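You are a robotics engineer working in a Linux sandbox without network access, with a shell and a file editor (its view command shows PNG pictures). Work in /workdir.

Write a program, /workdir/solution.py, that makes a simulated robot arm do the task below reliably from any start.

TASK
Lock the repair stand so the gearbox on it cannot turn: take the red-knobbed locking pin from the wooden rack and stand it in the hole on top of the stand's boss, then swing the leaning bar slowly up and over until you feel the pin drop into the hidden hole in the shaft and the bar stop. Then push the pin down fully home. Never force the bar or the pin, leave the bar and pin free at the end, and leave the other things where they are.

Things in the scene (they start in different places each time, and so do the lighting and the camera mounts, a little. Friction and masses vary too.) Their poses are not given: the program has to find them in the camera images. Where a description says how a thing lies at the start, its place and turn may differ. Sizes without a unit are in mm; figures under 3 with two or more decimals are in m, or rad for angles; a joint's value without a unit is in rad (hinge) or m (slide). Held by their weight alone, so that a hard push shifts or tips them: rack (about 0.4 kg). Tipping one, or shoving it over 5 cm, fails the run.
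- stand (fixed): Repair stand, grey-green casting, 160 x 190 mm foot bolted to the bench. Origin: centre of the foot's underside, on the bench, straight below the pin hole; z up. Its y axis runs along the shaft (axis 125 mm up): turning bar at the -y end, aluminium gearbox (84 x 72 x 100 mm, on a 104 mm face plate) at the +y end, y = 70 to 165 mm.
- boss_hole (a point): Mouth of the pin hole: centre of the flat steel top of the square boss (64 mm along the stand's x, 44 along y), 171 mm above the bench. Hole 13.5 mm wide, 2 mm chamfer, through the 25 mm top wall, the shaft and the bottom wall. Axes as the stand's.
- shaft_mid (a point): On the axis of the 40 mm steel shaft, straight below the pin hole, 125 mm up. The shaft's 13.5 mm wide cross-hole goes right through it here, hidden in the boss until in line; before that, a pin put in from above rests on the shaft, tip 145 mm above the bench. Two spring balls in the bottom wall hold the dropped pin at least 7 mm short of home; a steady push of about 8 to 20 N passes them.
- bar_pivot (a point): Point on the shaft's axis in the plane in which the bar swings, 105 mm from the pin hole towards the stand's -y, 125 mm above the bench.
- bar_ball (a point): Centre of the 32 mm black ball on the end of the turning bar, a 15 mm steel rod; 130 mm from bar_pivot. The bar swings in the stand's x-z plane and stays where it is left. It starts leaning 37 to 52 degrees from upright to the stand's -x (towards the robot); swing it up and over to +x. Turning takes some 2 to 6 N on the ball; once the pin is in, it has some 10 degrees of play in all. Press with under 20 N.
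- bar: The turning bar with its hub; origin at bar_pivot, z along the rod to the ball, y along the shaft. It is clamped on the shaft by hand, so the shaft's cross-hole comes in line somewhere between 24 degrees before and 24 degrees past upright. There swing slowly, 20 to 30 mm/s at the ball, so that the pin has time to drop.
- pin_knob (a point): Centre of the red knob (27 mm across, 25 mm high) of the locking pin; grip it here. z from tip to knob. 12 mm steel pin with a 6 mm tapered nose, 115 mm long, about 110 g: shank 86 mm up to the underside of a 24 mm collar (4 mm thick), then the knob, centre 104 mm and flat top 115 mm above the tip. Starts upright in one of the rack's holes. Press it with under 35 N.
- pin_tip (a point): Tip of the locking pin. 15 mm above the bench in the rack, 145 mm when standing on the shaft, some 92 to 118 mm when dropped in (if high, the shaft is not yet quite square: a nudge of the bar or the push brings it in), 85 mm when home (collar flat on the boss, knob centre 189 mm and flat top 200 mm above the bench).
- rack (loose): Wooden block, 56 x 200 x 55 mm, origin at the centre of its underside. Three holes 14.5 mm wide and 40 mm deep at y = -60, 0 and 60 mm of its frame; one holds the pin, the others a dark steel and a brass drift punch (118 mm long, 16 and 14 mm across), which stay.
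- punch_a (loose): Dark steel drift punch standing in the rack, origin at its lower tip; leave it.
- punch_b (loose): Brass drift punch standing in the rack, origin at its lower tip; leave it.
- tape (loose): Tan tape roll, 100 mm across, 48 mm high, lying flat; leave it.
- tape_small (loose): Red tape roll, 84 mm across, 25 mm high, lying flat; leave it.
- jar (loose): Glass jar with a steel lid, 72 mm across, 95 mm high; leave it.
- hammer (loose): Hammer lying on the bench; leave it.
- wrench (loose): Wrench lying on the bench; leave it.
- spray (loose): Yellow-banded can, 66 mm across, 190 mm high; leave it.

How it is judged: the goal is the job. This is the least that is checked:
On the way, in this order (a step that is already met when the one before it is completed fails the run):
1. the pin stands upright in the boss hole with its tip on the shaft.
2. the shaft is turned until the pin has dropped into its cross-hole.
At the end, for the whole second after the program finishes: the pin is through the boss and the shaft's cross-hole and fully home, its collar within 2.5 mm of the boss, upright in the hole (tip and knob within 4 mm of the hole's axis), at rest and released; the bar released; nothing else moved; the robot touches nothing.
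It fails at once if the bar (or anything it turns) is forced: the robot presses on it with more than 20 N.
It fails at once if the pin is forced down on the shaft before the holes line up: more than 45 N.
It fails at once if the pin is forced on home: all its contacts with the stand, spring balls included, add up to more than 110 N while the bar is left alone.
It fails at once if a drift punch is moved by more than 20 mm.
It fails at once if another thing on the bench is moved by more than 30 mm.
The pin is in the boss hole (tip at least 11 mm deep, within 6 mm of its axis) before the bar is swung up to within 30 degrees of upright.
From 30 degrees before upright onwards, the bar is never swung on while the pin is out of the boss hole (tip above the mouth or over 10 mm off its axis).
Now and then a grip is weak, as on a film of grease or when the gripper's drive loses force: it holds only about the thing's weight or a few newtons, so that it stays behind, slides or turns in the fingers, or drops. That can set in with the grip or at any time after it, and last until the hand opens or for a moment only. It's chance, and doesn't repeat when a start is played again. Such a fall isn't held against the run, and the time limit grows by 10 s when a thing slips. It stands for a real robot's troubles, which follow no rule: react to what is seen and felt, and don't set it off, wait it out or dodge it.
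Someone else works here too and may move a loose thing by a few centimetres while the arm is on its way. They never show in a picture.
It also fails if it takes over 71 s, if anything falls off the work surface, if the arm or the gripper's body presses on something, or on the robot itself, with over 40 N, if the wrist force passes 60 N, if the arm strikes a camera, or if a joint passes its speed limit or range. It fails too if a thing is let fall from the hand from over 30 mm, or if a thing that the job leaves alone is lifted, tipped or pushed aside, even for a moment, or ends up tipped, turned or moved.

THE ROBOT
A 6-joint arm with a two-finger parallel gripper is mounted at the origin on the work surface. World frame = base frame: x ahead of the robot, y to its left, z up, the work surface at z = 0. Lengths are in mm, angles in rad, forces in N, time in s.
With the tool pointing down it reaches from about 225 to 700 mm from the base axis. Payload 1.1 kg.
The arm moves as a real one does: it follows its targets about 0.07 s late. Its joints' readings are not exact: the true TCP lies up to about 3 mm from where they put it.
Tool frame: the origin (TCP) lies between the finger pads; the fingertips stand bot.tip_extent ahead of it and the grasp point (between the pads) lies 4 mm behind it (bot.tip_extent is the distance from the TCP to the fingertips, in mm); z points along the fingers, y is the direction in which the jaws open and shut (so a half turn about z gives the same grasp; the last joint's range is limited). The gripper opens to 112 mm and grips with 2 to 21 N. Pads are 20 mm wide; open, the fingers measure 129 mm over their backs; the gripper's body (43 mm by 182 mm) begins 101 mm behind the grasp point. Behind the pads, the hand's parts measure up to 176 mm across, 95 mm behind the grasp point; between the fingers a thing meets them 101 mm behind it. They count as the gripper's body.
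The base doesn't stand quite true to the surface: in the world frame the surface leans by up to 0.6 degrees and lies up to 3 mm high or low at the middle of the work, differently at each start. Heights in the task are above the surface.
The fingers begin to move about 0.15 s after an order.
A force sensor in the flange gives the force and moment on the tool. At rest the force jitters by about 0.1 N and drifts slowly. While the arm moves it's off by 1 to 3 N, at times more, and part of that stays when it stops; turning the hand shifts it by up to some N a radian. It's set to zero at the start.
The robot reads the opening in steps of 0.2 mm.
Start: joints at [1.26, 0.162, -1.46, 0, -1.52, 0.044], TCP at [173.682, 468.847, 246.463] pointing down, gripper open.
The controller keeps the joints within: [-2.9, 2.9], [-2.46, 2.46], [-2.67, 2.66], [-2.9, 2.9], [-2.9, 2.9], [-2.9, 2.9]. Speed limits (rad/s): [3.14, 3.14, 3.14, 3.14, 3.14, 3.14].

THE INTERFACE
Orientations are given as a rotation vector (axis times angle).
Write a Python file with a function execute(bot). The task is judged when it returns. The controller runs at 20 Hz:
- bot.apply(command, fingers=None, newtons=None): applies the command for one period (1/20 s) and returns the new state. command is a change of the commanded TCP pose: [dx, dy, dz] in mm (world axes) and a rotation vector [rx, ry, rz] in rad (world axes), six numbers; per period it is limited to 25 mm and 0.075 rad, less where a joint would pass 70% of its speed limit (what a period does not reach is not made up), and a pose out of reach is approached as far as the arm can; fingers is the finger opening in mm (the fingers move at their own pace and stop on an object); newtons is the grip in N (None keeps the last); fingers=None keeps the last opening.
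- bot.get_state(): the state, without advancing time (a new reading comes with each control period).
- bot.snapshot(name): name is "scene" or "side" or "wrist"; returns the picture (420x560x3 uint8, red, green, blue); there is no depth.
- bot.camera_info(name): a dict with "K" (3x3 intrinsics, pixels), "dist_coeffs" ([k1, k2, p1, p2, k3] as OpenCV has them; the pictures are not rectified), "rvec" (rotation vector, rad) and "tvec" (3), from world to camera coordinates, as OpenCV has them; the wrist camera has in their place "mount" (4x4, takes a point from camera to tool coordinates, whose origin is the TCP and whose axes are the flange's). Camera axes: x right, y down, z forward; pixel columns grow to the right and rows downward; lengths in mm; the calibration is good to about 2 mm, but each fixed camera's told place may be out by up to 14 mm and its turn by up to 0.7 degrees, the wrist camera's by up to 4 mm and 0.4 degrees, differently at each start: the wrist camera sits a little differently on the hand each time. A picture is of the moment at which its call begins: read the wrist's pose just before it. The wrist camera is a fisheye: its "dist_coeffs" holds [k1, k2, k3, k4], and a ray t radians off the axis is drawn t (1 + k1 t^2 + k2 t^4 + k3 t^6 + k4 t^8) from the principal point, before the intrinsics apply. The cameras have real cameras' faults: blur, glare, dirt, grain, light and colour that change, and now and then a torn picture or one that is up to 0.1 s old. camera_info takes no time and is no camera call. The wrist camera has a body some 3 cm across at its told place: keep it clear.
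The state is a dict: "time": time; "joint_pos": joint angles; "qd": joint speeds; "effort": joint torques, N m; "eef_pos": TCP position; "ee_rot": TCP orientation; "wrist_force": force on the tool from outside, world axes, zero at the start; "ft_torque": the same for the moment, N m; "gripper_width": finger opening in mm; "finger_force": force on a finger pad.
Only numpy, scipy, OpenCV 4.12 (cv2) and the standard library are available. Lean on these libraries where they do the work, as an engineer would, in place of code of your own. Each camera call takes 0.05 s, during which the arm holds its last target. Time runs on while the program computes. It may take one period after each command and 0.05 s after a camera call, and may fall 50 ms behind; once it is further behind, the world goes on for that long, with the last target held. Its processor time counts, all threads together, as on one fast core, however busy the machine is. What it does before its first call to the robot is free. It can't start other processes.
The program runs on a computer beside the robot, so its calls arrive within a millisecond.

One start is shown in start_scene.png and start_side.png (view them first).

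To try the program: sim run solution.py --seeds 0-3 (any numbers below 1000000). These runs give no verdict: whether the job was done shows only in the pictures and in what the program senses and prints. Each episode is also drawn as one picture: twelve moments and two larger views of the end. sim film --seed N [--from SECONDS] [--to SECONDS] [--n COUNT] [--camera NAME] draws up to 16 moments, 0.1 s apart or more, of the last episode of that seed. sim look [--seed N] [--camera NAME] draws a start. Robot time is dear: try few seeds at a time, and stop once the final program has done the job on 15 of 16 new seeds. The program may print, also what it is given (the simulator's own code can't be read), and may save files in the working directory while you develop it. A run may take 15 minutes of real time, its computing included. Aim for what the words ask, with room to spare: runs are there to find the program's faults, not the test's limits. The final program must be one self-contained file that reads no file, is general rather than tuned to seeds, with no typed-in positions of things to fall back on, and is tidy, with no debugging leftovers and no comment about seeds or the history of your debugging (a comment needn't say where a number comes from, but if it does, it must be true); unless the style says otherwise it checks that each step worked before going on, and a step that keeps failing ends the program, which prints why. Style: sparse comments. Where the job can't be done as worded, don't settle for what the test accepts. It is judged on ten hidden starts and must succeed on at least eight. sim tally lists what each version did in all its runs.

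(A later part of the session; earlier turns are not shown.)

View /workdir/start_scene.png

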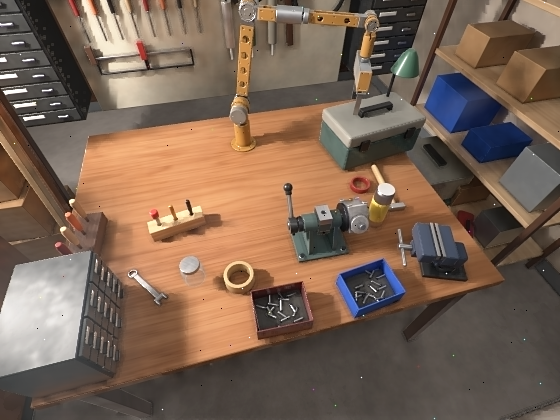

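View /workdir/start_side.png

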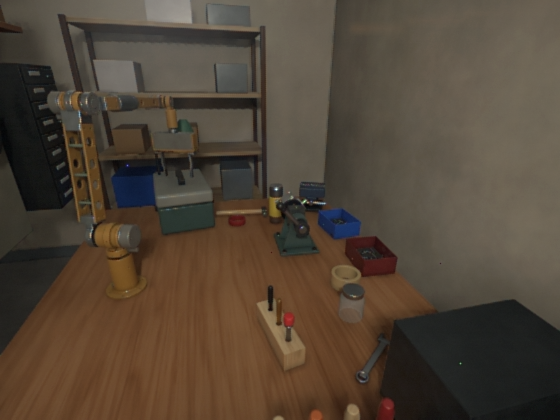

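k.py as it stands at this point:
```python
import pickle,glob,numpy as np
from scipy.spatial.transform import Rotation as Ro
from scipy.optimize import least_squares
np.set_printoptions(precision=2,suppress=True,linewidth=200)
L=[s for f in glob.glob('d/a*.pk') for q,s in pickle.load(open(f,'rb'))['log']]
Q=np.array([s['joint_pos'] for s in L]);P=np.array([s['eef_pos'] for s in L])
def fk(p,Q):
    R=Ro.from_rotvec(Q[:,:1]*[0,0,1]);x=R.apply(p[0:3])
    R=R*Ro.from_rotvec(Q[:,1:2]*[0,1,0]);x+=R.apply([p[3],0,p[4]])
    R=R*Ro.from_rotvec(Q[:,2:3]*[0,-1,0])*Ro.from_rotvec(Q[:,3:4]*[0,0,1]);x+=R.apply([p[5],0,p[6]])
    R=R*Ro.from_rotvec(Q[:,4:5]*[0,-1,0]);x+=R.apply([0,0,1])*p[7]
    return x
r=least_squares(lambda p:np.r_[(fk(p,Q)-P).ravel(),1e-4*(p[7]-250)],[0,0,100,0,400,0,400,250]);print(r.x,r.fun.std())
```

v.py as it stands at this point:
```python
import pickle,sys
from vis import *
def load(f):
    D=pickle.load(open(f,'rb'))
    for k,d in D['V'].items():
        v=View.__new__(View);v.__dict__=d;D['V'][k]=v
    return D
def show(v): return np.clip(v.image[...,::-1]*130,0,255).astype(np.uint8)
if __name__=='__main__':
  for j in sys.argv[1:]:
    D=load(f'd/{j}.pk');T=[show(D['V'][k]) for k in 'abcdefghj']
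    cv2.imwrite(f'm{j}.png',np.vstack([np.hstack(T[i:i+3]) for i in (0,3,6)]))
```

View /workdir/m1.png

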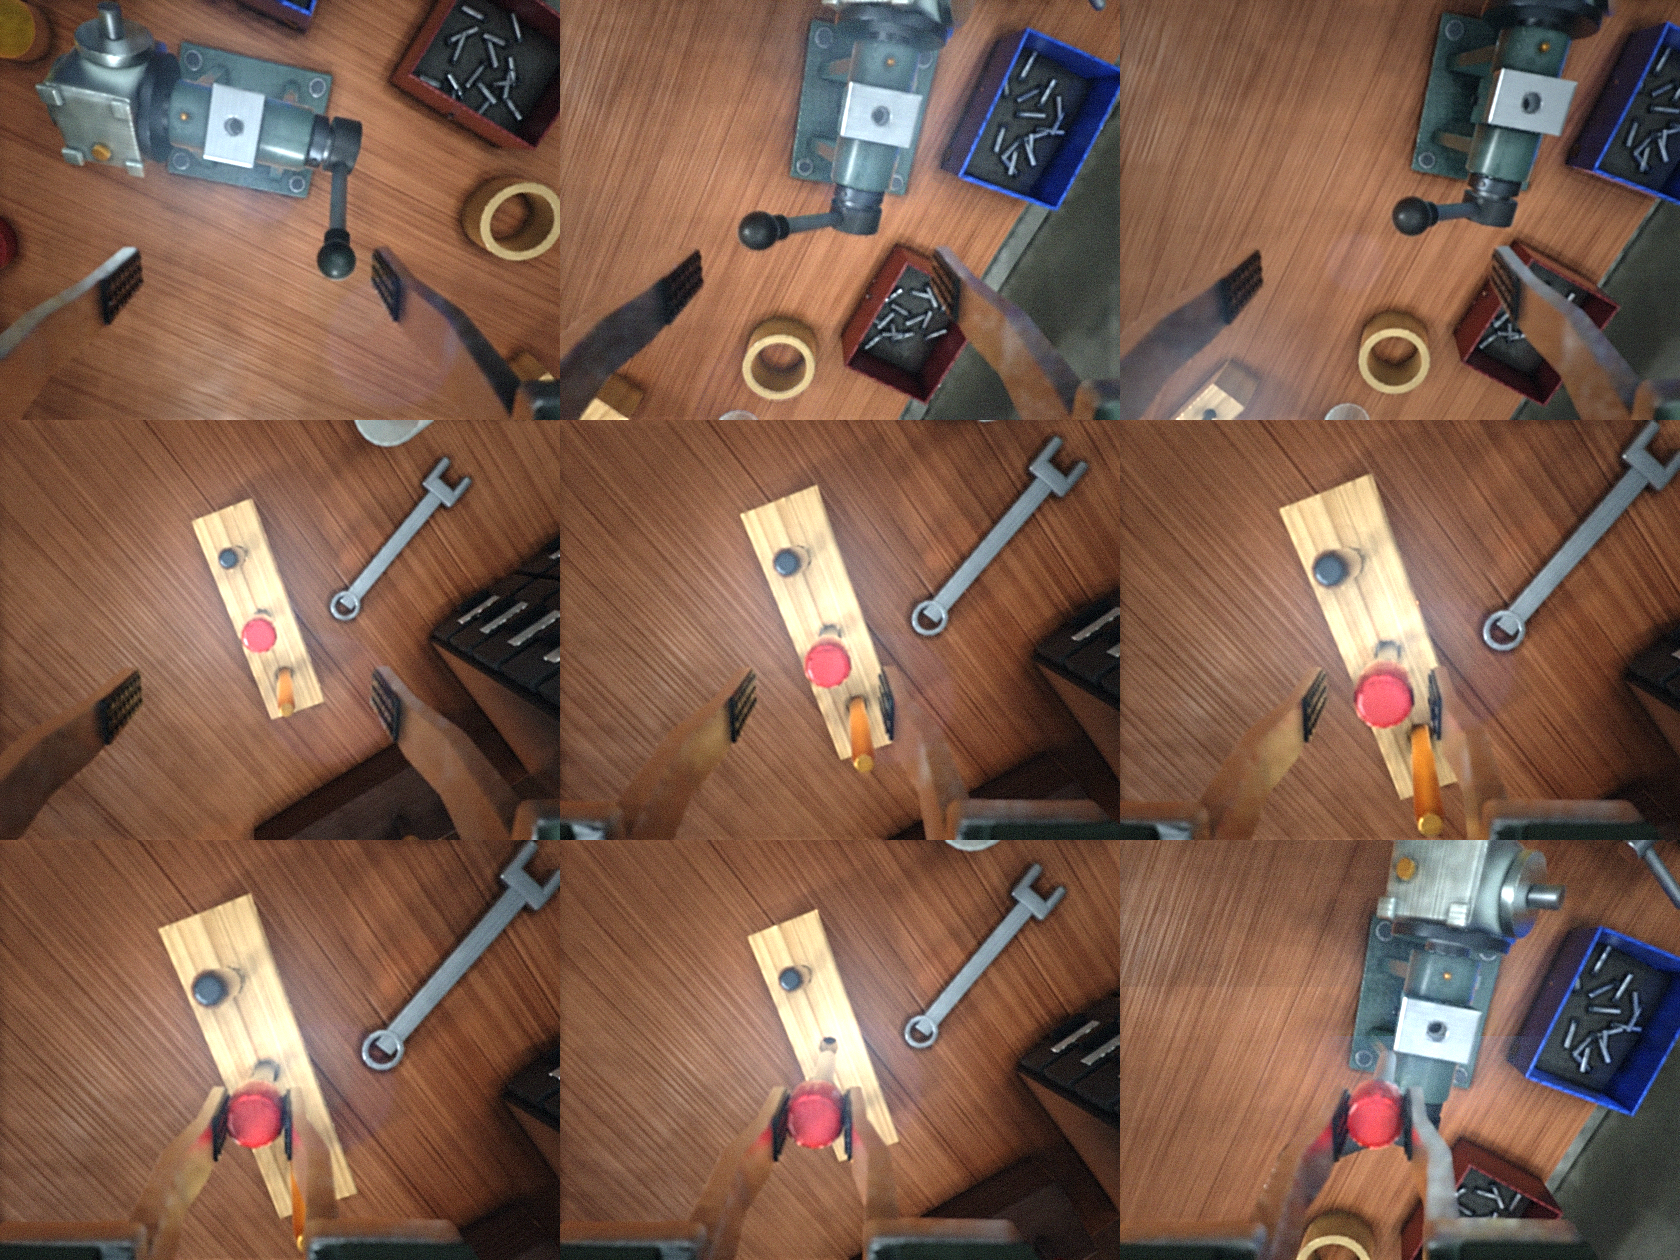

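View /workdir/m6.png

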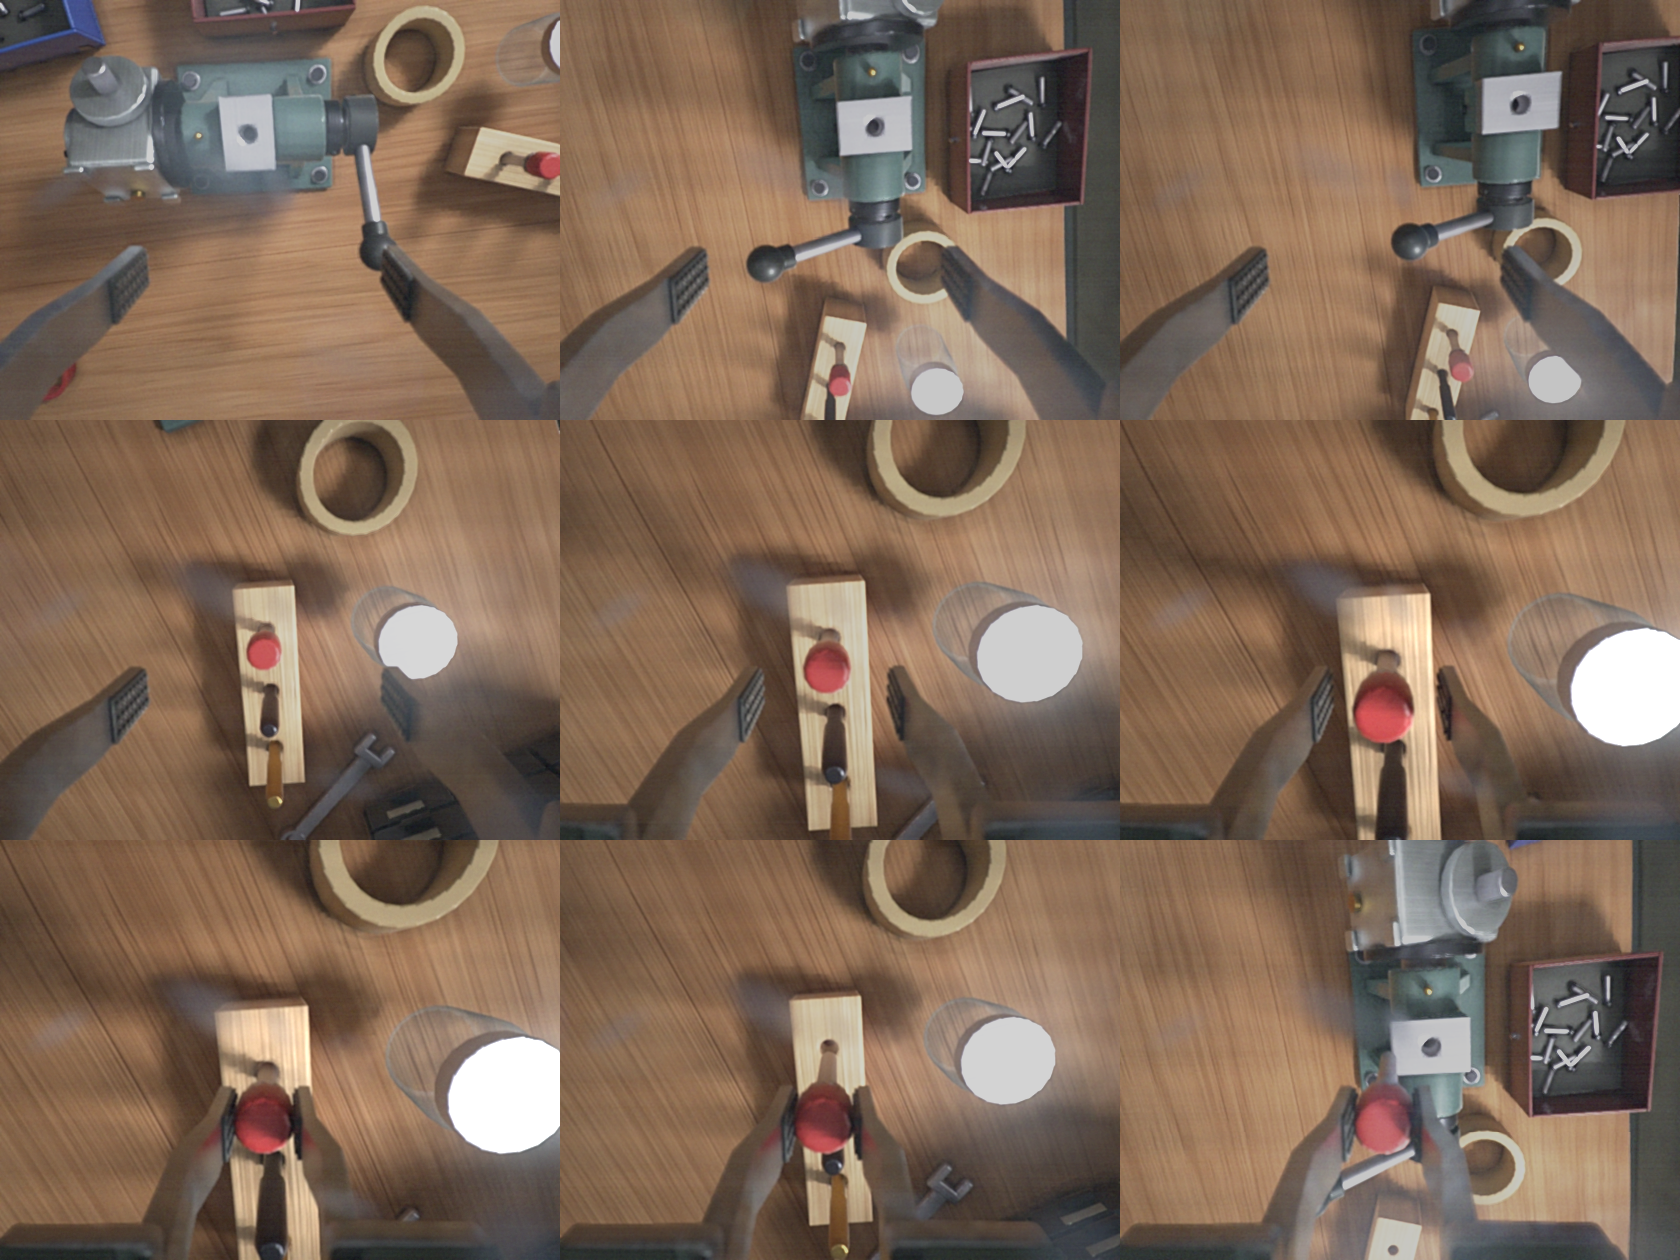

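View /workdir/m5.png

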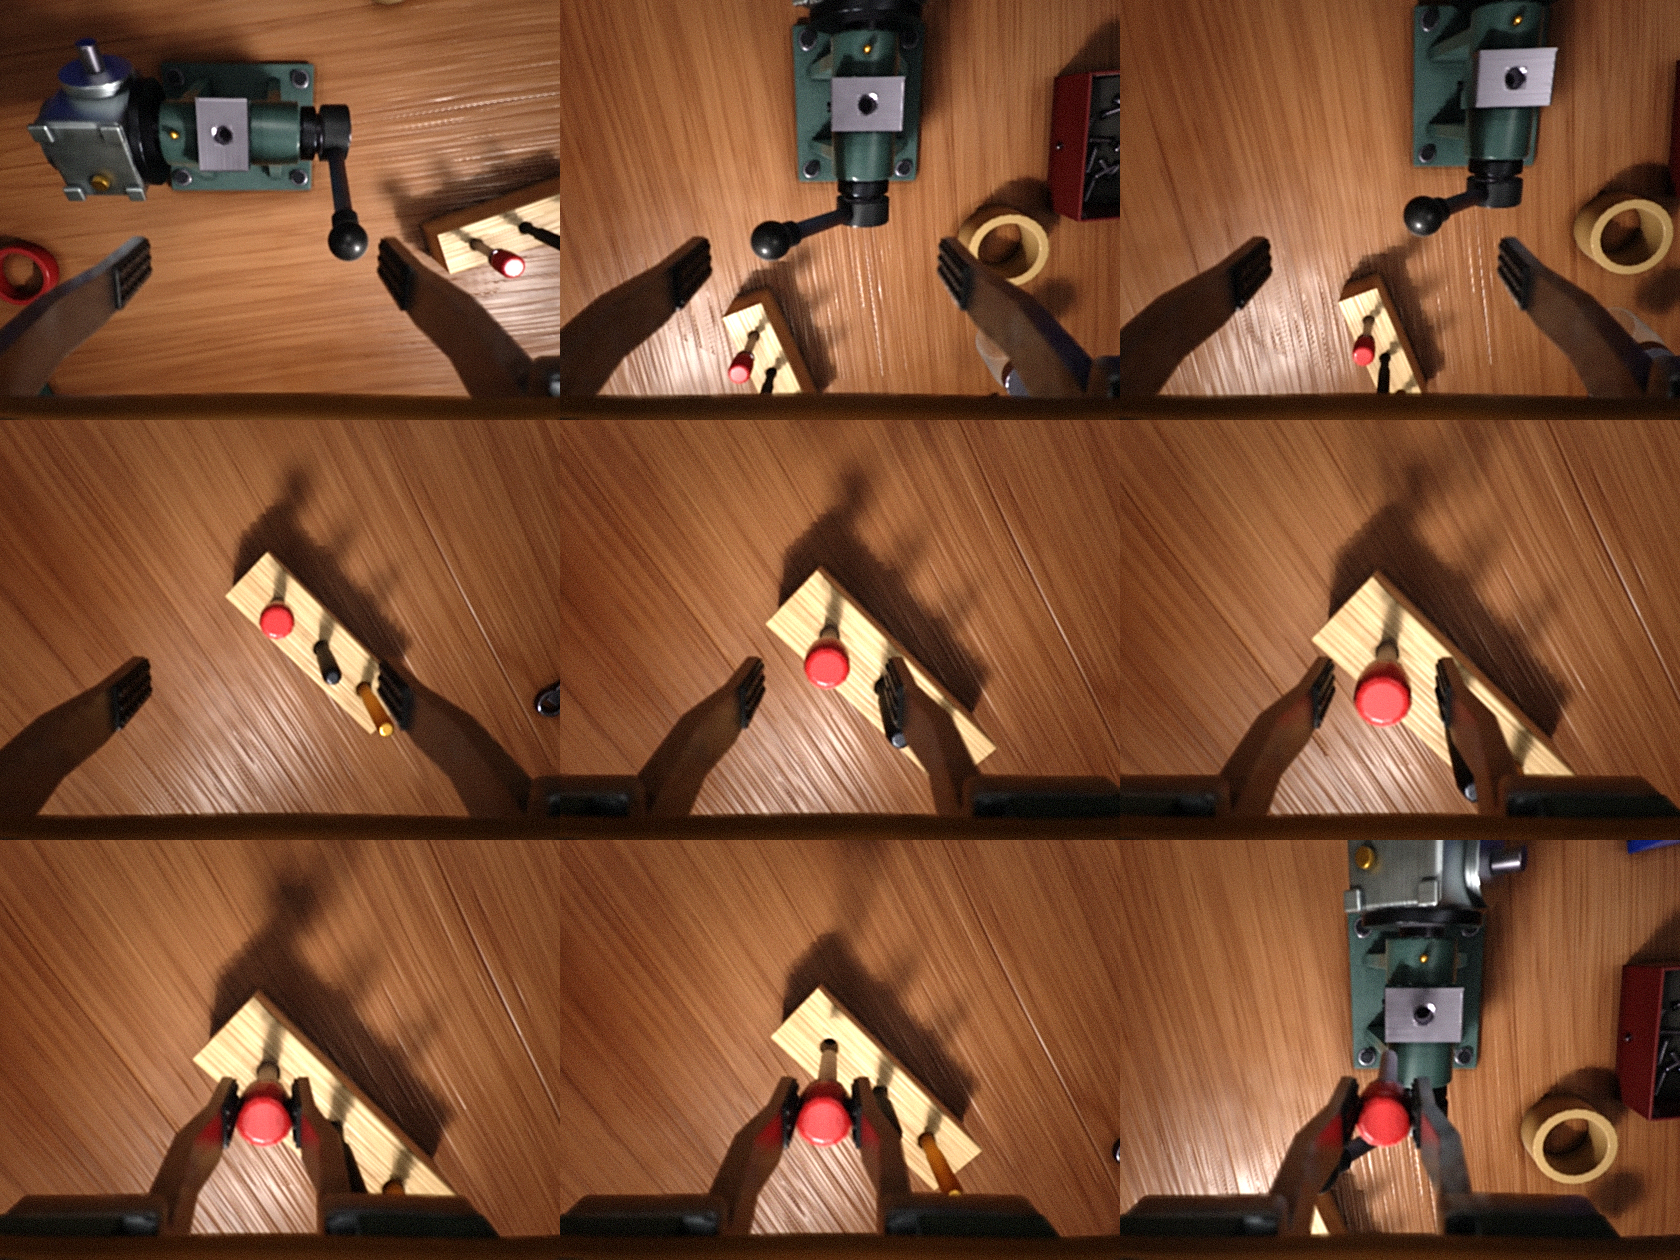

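```bash
cd /workdir; cat > k.py <<'E'
import pickle,glob,numpy as np
np.set_printoptions(precision=2,suppress=True,linewidth=200)
for f in sorted(glob.glob('d/a*.pk')):
    L=pickle.load(open(f,'rb'))['log']
    for q,s in L[68:82]+L[190:204]: print(round(s['time'],2),q,s['eef_pos']-q,s['qd'][:3],s['wrist_force'])
E
python3 k.py; python3 - <<'E'
from v import *
T=[]
for j in (1,2,5,6):
    D=load(f'd/{j}.pk')
    T.append(np.hstack([cv2.resize(show(D['V'][k])[160:330,200:340],None,fx=3,fy=3,interpolation=cv2.INTER_CUBIC) for k in 'fhij'])[:,:])
cv2.imwrite('m0.png',np.vstack(T))
E
```

View /workdir/m0.png

```text
3.65 [430.  60. 400.] [-0.2  -2.81 -0.04] [-0.01  0.03  0.03] [-1.32 -1.11 -0.15]
3.7 [430.  60. 400.] [ 0.06 -2.67  0.06] [0.01 0.01 0.01] [-1.6  -0.78  0.15]
3.75 [430.  60. 400.] [ 0.17 -2.36  0.16] [0.01 0.01 0.01] [-1.85 -0.59  0.38]
3.8 [430.  60. 400.] [ 0.23 -1.98  0.21] [0.02 0.   0.01] [-1.37 -0.57  0.55]
3.85 [430.  60. 400.] [ 0.26 -1.51  0.22] [0.02 0.   0.  ] [-1.58 -0.58  0.63]
3.9 [430.  60. 400.] [ 0.26 -0.97  0.2 ] [0.03 0.   0.  ] [-1.43 -0.86  0.29]
3.95 [430.  60. 400.] [ 0.23 -0.36  0.19] [0.03 0.   0.  ] [-1.17 -0.77  0.39]
4.0 [430.  60. 400.] [0.18 0.35 0.17] [0.02 0.   0.  ] [-0.97 -0.54  0.17]
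4.1 [430.09  60.   400.  ] [0.17 0.35 0.14] [0. 0. 0.] [-0.99 -1.42 -0.03]
4.15 [430.36  60.   400.  ] [-0.02  0.47  0.15] [0.01 0.01 0.01] [-1.33 -1.09  0.13]
4.2 [430.8  60.  400. ] [-0.24  0.54  0.17] [-0.    0.02  0.02] [-1.66 -1.01  0.35]
4.25 [431.4  60.  400. ] [-0.45  0.6   0.18] [-0.    0.03  0.03] [-1.16 -0.83 -0.12]
4.3 [432.15  60.   400.  ] [-0.61  0.57  0.17] [-0.01  0.04  0.04] [-0.91 -1.09 -0.12]
4.35 [433.04  60.   400.  ] [-0.78  0.55  0.16] [-0.01  0.04  0.04] [-1.72 -0.74 -0.25]
9.9 [ 400.15 -249.35  329.94] [-0.85  0.73 -0.14] [-0.1   0.06  0.08] [-2.31  0.2  -0.22]
9.95 [ 400. -250.  330.] [-0.76 -0.58 -0.02] [-0.05  0.04  0.05] [-2.39  0.53 -0.26]
10.0 [ 400. -250.  330.] [-0.62 -1.33  0.05] [-0.01  0.02  0.02] [-2.41  0.62  0.26]
10.05 [ 400. -250.  330.] [-0.36 -1.36  0.07] [0.01 0.01 0.01] [-2.19  0.61  0.37]
10.1 [ 400. -250.  330.] [-0.09 -1.19  0.09] [0.01 0.01 0.01] [-2.29  0.77 -0.44]
10.15 [ 400. -250.  330.] [ 0.2  -0.91  0.1 ] [0.02 0.   0.  ] [-2.34  0.52 -0.35]
10.2 [ 400. -250.  330.] [ 0.54 -0.52  0.1 ] [0.03 0.   0.  ] [-2.53  0.3   0.07]
10.25 [ 400. -250.  330.] [0.92 0.   0.1 ] [0.03 0.   0.  ] [-2.44 -0.15 -0.29]
10.3 [ 400. -250.  330.] [1.32 0.56 0.1 ] [0.01 0.   0.  ] [-1.72  0.94 -0.36]
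10.35 [ 400. -250.  330.] [1.21 0.33 0.11] [-0.01  0.    0.  ] [-2.62  0.49 -0.24]
10.45 [ 400.   -250.22  329.2 ] [1.27 0.59 0.89] [ 0.01 -0.    0.  ] [-2.46  0.5  -0.23]
10.5 [ 400.   -250.84  326.92] [1.39 1.24 3.15] [-0.01  0.   -0.  ] [-2.54  0.59 -0.09]
10.55 [ 400.   -251.82  323.32] [1.48 1.8  6.08] [-0.02  0.   -0.08] [-2.19  0.93  0.67]
10.6 [ 400.   -253.12  318.56] [1.23 2.32 7.79] [-0.04  0.   -0.18] [-2.78  0.96  0.71]
3.65 [430.  60. 400.] [ 2.39 -1.13  2.97] [-0.01  0.03  0.03] [-4.09 -0.04 -0.63]
3.7 [430.  60. 400.] [ 2.97 -0.91  3.05] [0.01 0.01 0.01] [-4.04  0.12 -0.42]
3.75 [430.  60. 400.] [ 2.49 -0.82  3.1 ] [0.01 0.   0.01] [-3.34  0.49 -0.43]
3.8 [430.  60. 400.] [ 1.55 -0.82  3.13] [0.01 0.   0.01] [-3.45  0.41 -0.25]
3.85 [430.  60. 400.] [ 1.13 -0.69  3.15] [0.01 0.01 0.02] [-3.53  0.51 -0.39]
3.9 [430.  60. 400.] [ 1.34 -0.37  3.13] [0.01 0.   0.  ] [-4.18  0.29  0.12]
3.95 [430.  60. 400.] [ 1.41 -0.12  3.09] [0.01 0.   0.  ] [-3.99 -0.06 -0.26]
4.0 [430.  60. 400.] [1.62 0.12 3.05] [0.01 0.   0.  ] [-4.03  0.28 -0.07]
4.1 [430.09  60.   400.  ] [1.8  0.51 3.03] [0.01 0.   0.  ] [-4.27  0.2  -0.52]
4.15 [430.36  60.   400.  ] [1.7  0.69 3.03] [0.01 0.01 0.01] [-3.84  0.   -0.11]
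4.2 [430.8  60.  400. ] [1.56 0.89 3.04] [0.01 0.02 0.02] [-4.12 -0.33 -0.12]
4.25 [431.4  60.  400. ] [1.4  1.13 3.05] [0.01 0.03 0.03] [-4.19 -0.49 -0.28]
4.3 [432.15  60.   400.  ] [1.22 1.43 3.04] [0.01 0.04 0.04] [-4.08  0.17 -0.01]
4.35 [433.04  60.   400.  ] [1.06 1.74 3.03] [0.01 0.04 0.05] [-4.42  0.18  0.32]
9.9 [ 400.15 -249.35  329.94] [0.83 2.24 2.75] [-0.1   0.06  0.08] [-5.14  4.62 -0.09]
9.95 [ 400. -250.  330.] [1.37 0.68 2.87] [-0.05  0.04  0.05] [-5.03  4.57 -0.38]
10.0 [ 400. -250.  330.] [ 2.08 -0.38  2.93] [-0.01  0.02  0.02] [-4.63  4.98 -0.33]
10.05 [ 400. -250.  330.] [ 2.4  -0.45  2.97] [0.   0.01 0.01] [-4.53  5.31  0.4 ]
10.1 [ 400. -250.  330.] [ 2.04 -0.23  2.99] [-0.    0.01  0.01] [-4.59  5.03 -0.17]
10.15 [ 400. -250.  330.] [1.47 0.02 2.99] [-0.  0.  0.] [-4.45  4.83  0.48]
10.2 [ 400. -250.  330.] [0.85 0.45 3.  ] [0.01 0.   0.  ] [-4.15  4.79  0.43]
10.25 [ 400. -250.  330.] [0.87 0.58 3.  ] [0.01 0.   0.  ] [-4.45  4.46 -0.08]
10.3 [ 400. -250.  330.] [1.   0.67 2.99] [0.01 0.   0.  ] [-4.43  4.56 -0.14]
10.35 [ 400. -250.  330.] [1.08 0.8  2.99] [0. 0. 0.] [-4.8   4.42  0.07]
10.45 [ 400.   -250.22  329.2 ] [1.19 1.2  3.77] [ 0.  0. -0.] [-4.48  4.96  0.18]
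10.5 [ 400.   -250.84  326.92] [1.73 1.49 6.06] [-0. -0.  0.] [-4.61  4.85  0.02]
10.55 [ 400.   -251.82  323.32] [2.89 1.82 8.98] [-0.    0.   -0.08] [-4.77  4.45  0.57]
10.6 [ 400.   -253.12  318.56] [ 3.52  2.63 10.63] [-0.01  0.   -0.19] [-3.71  4.81  0.33]
```

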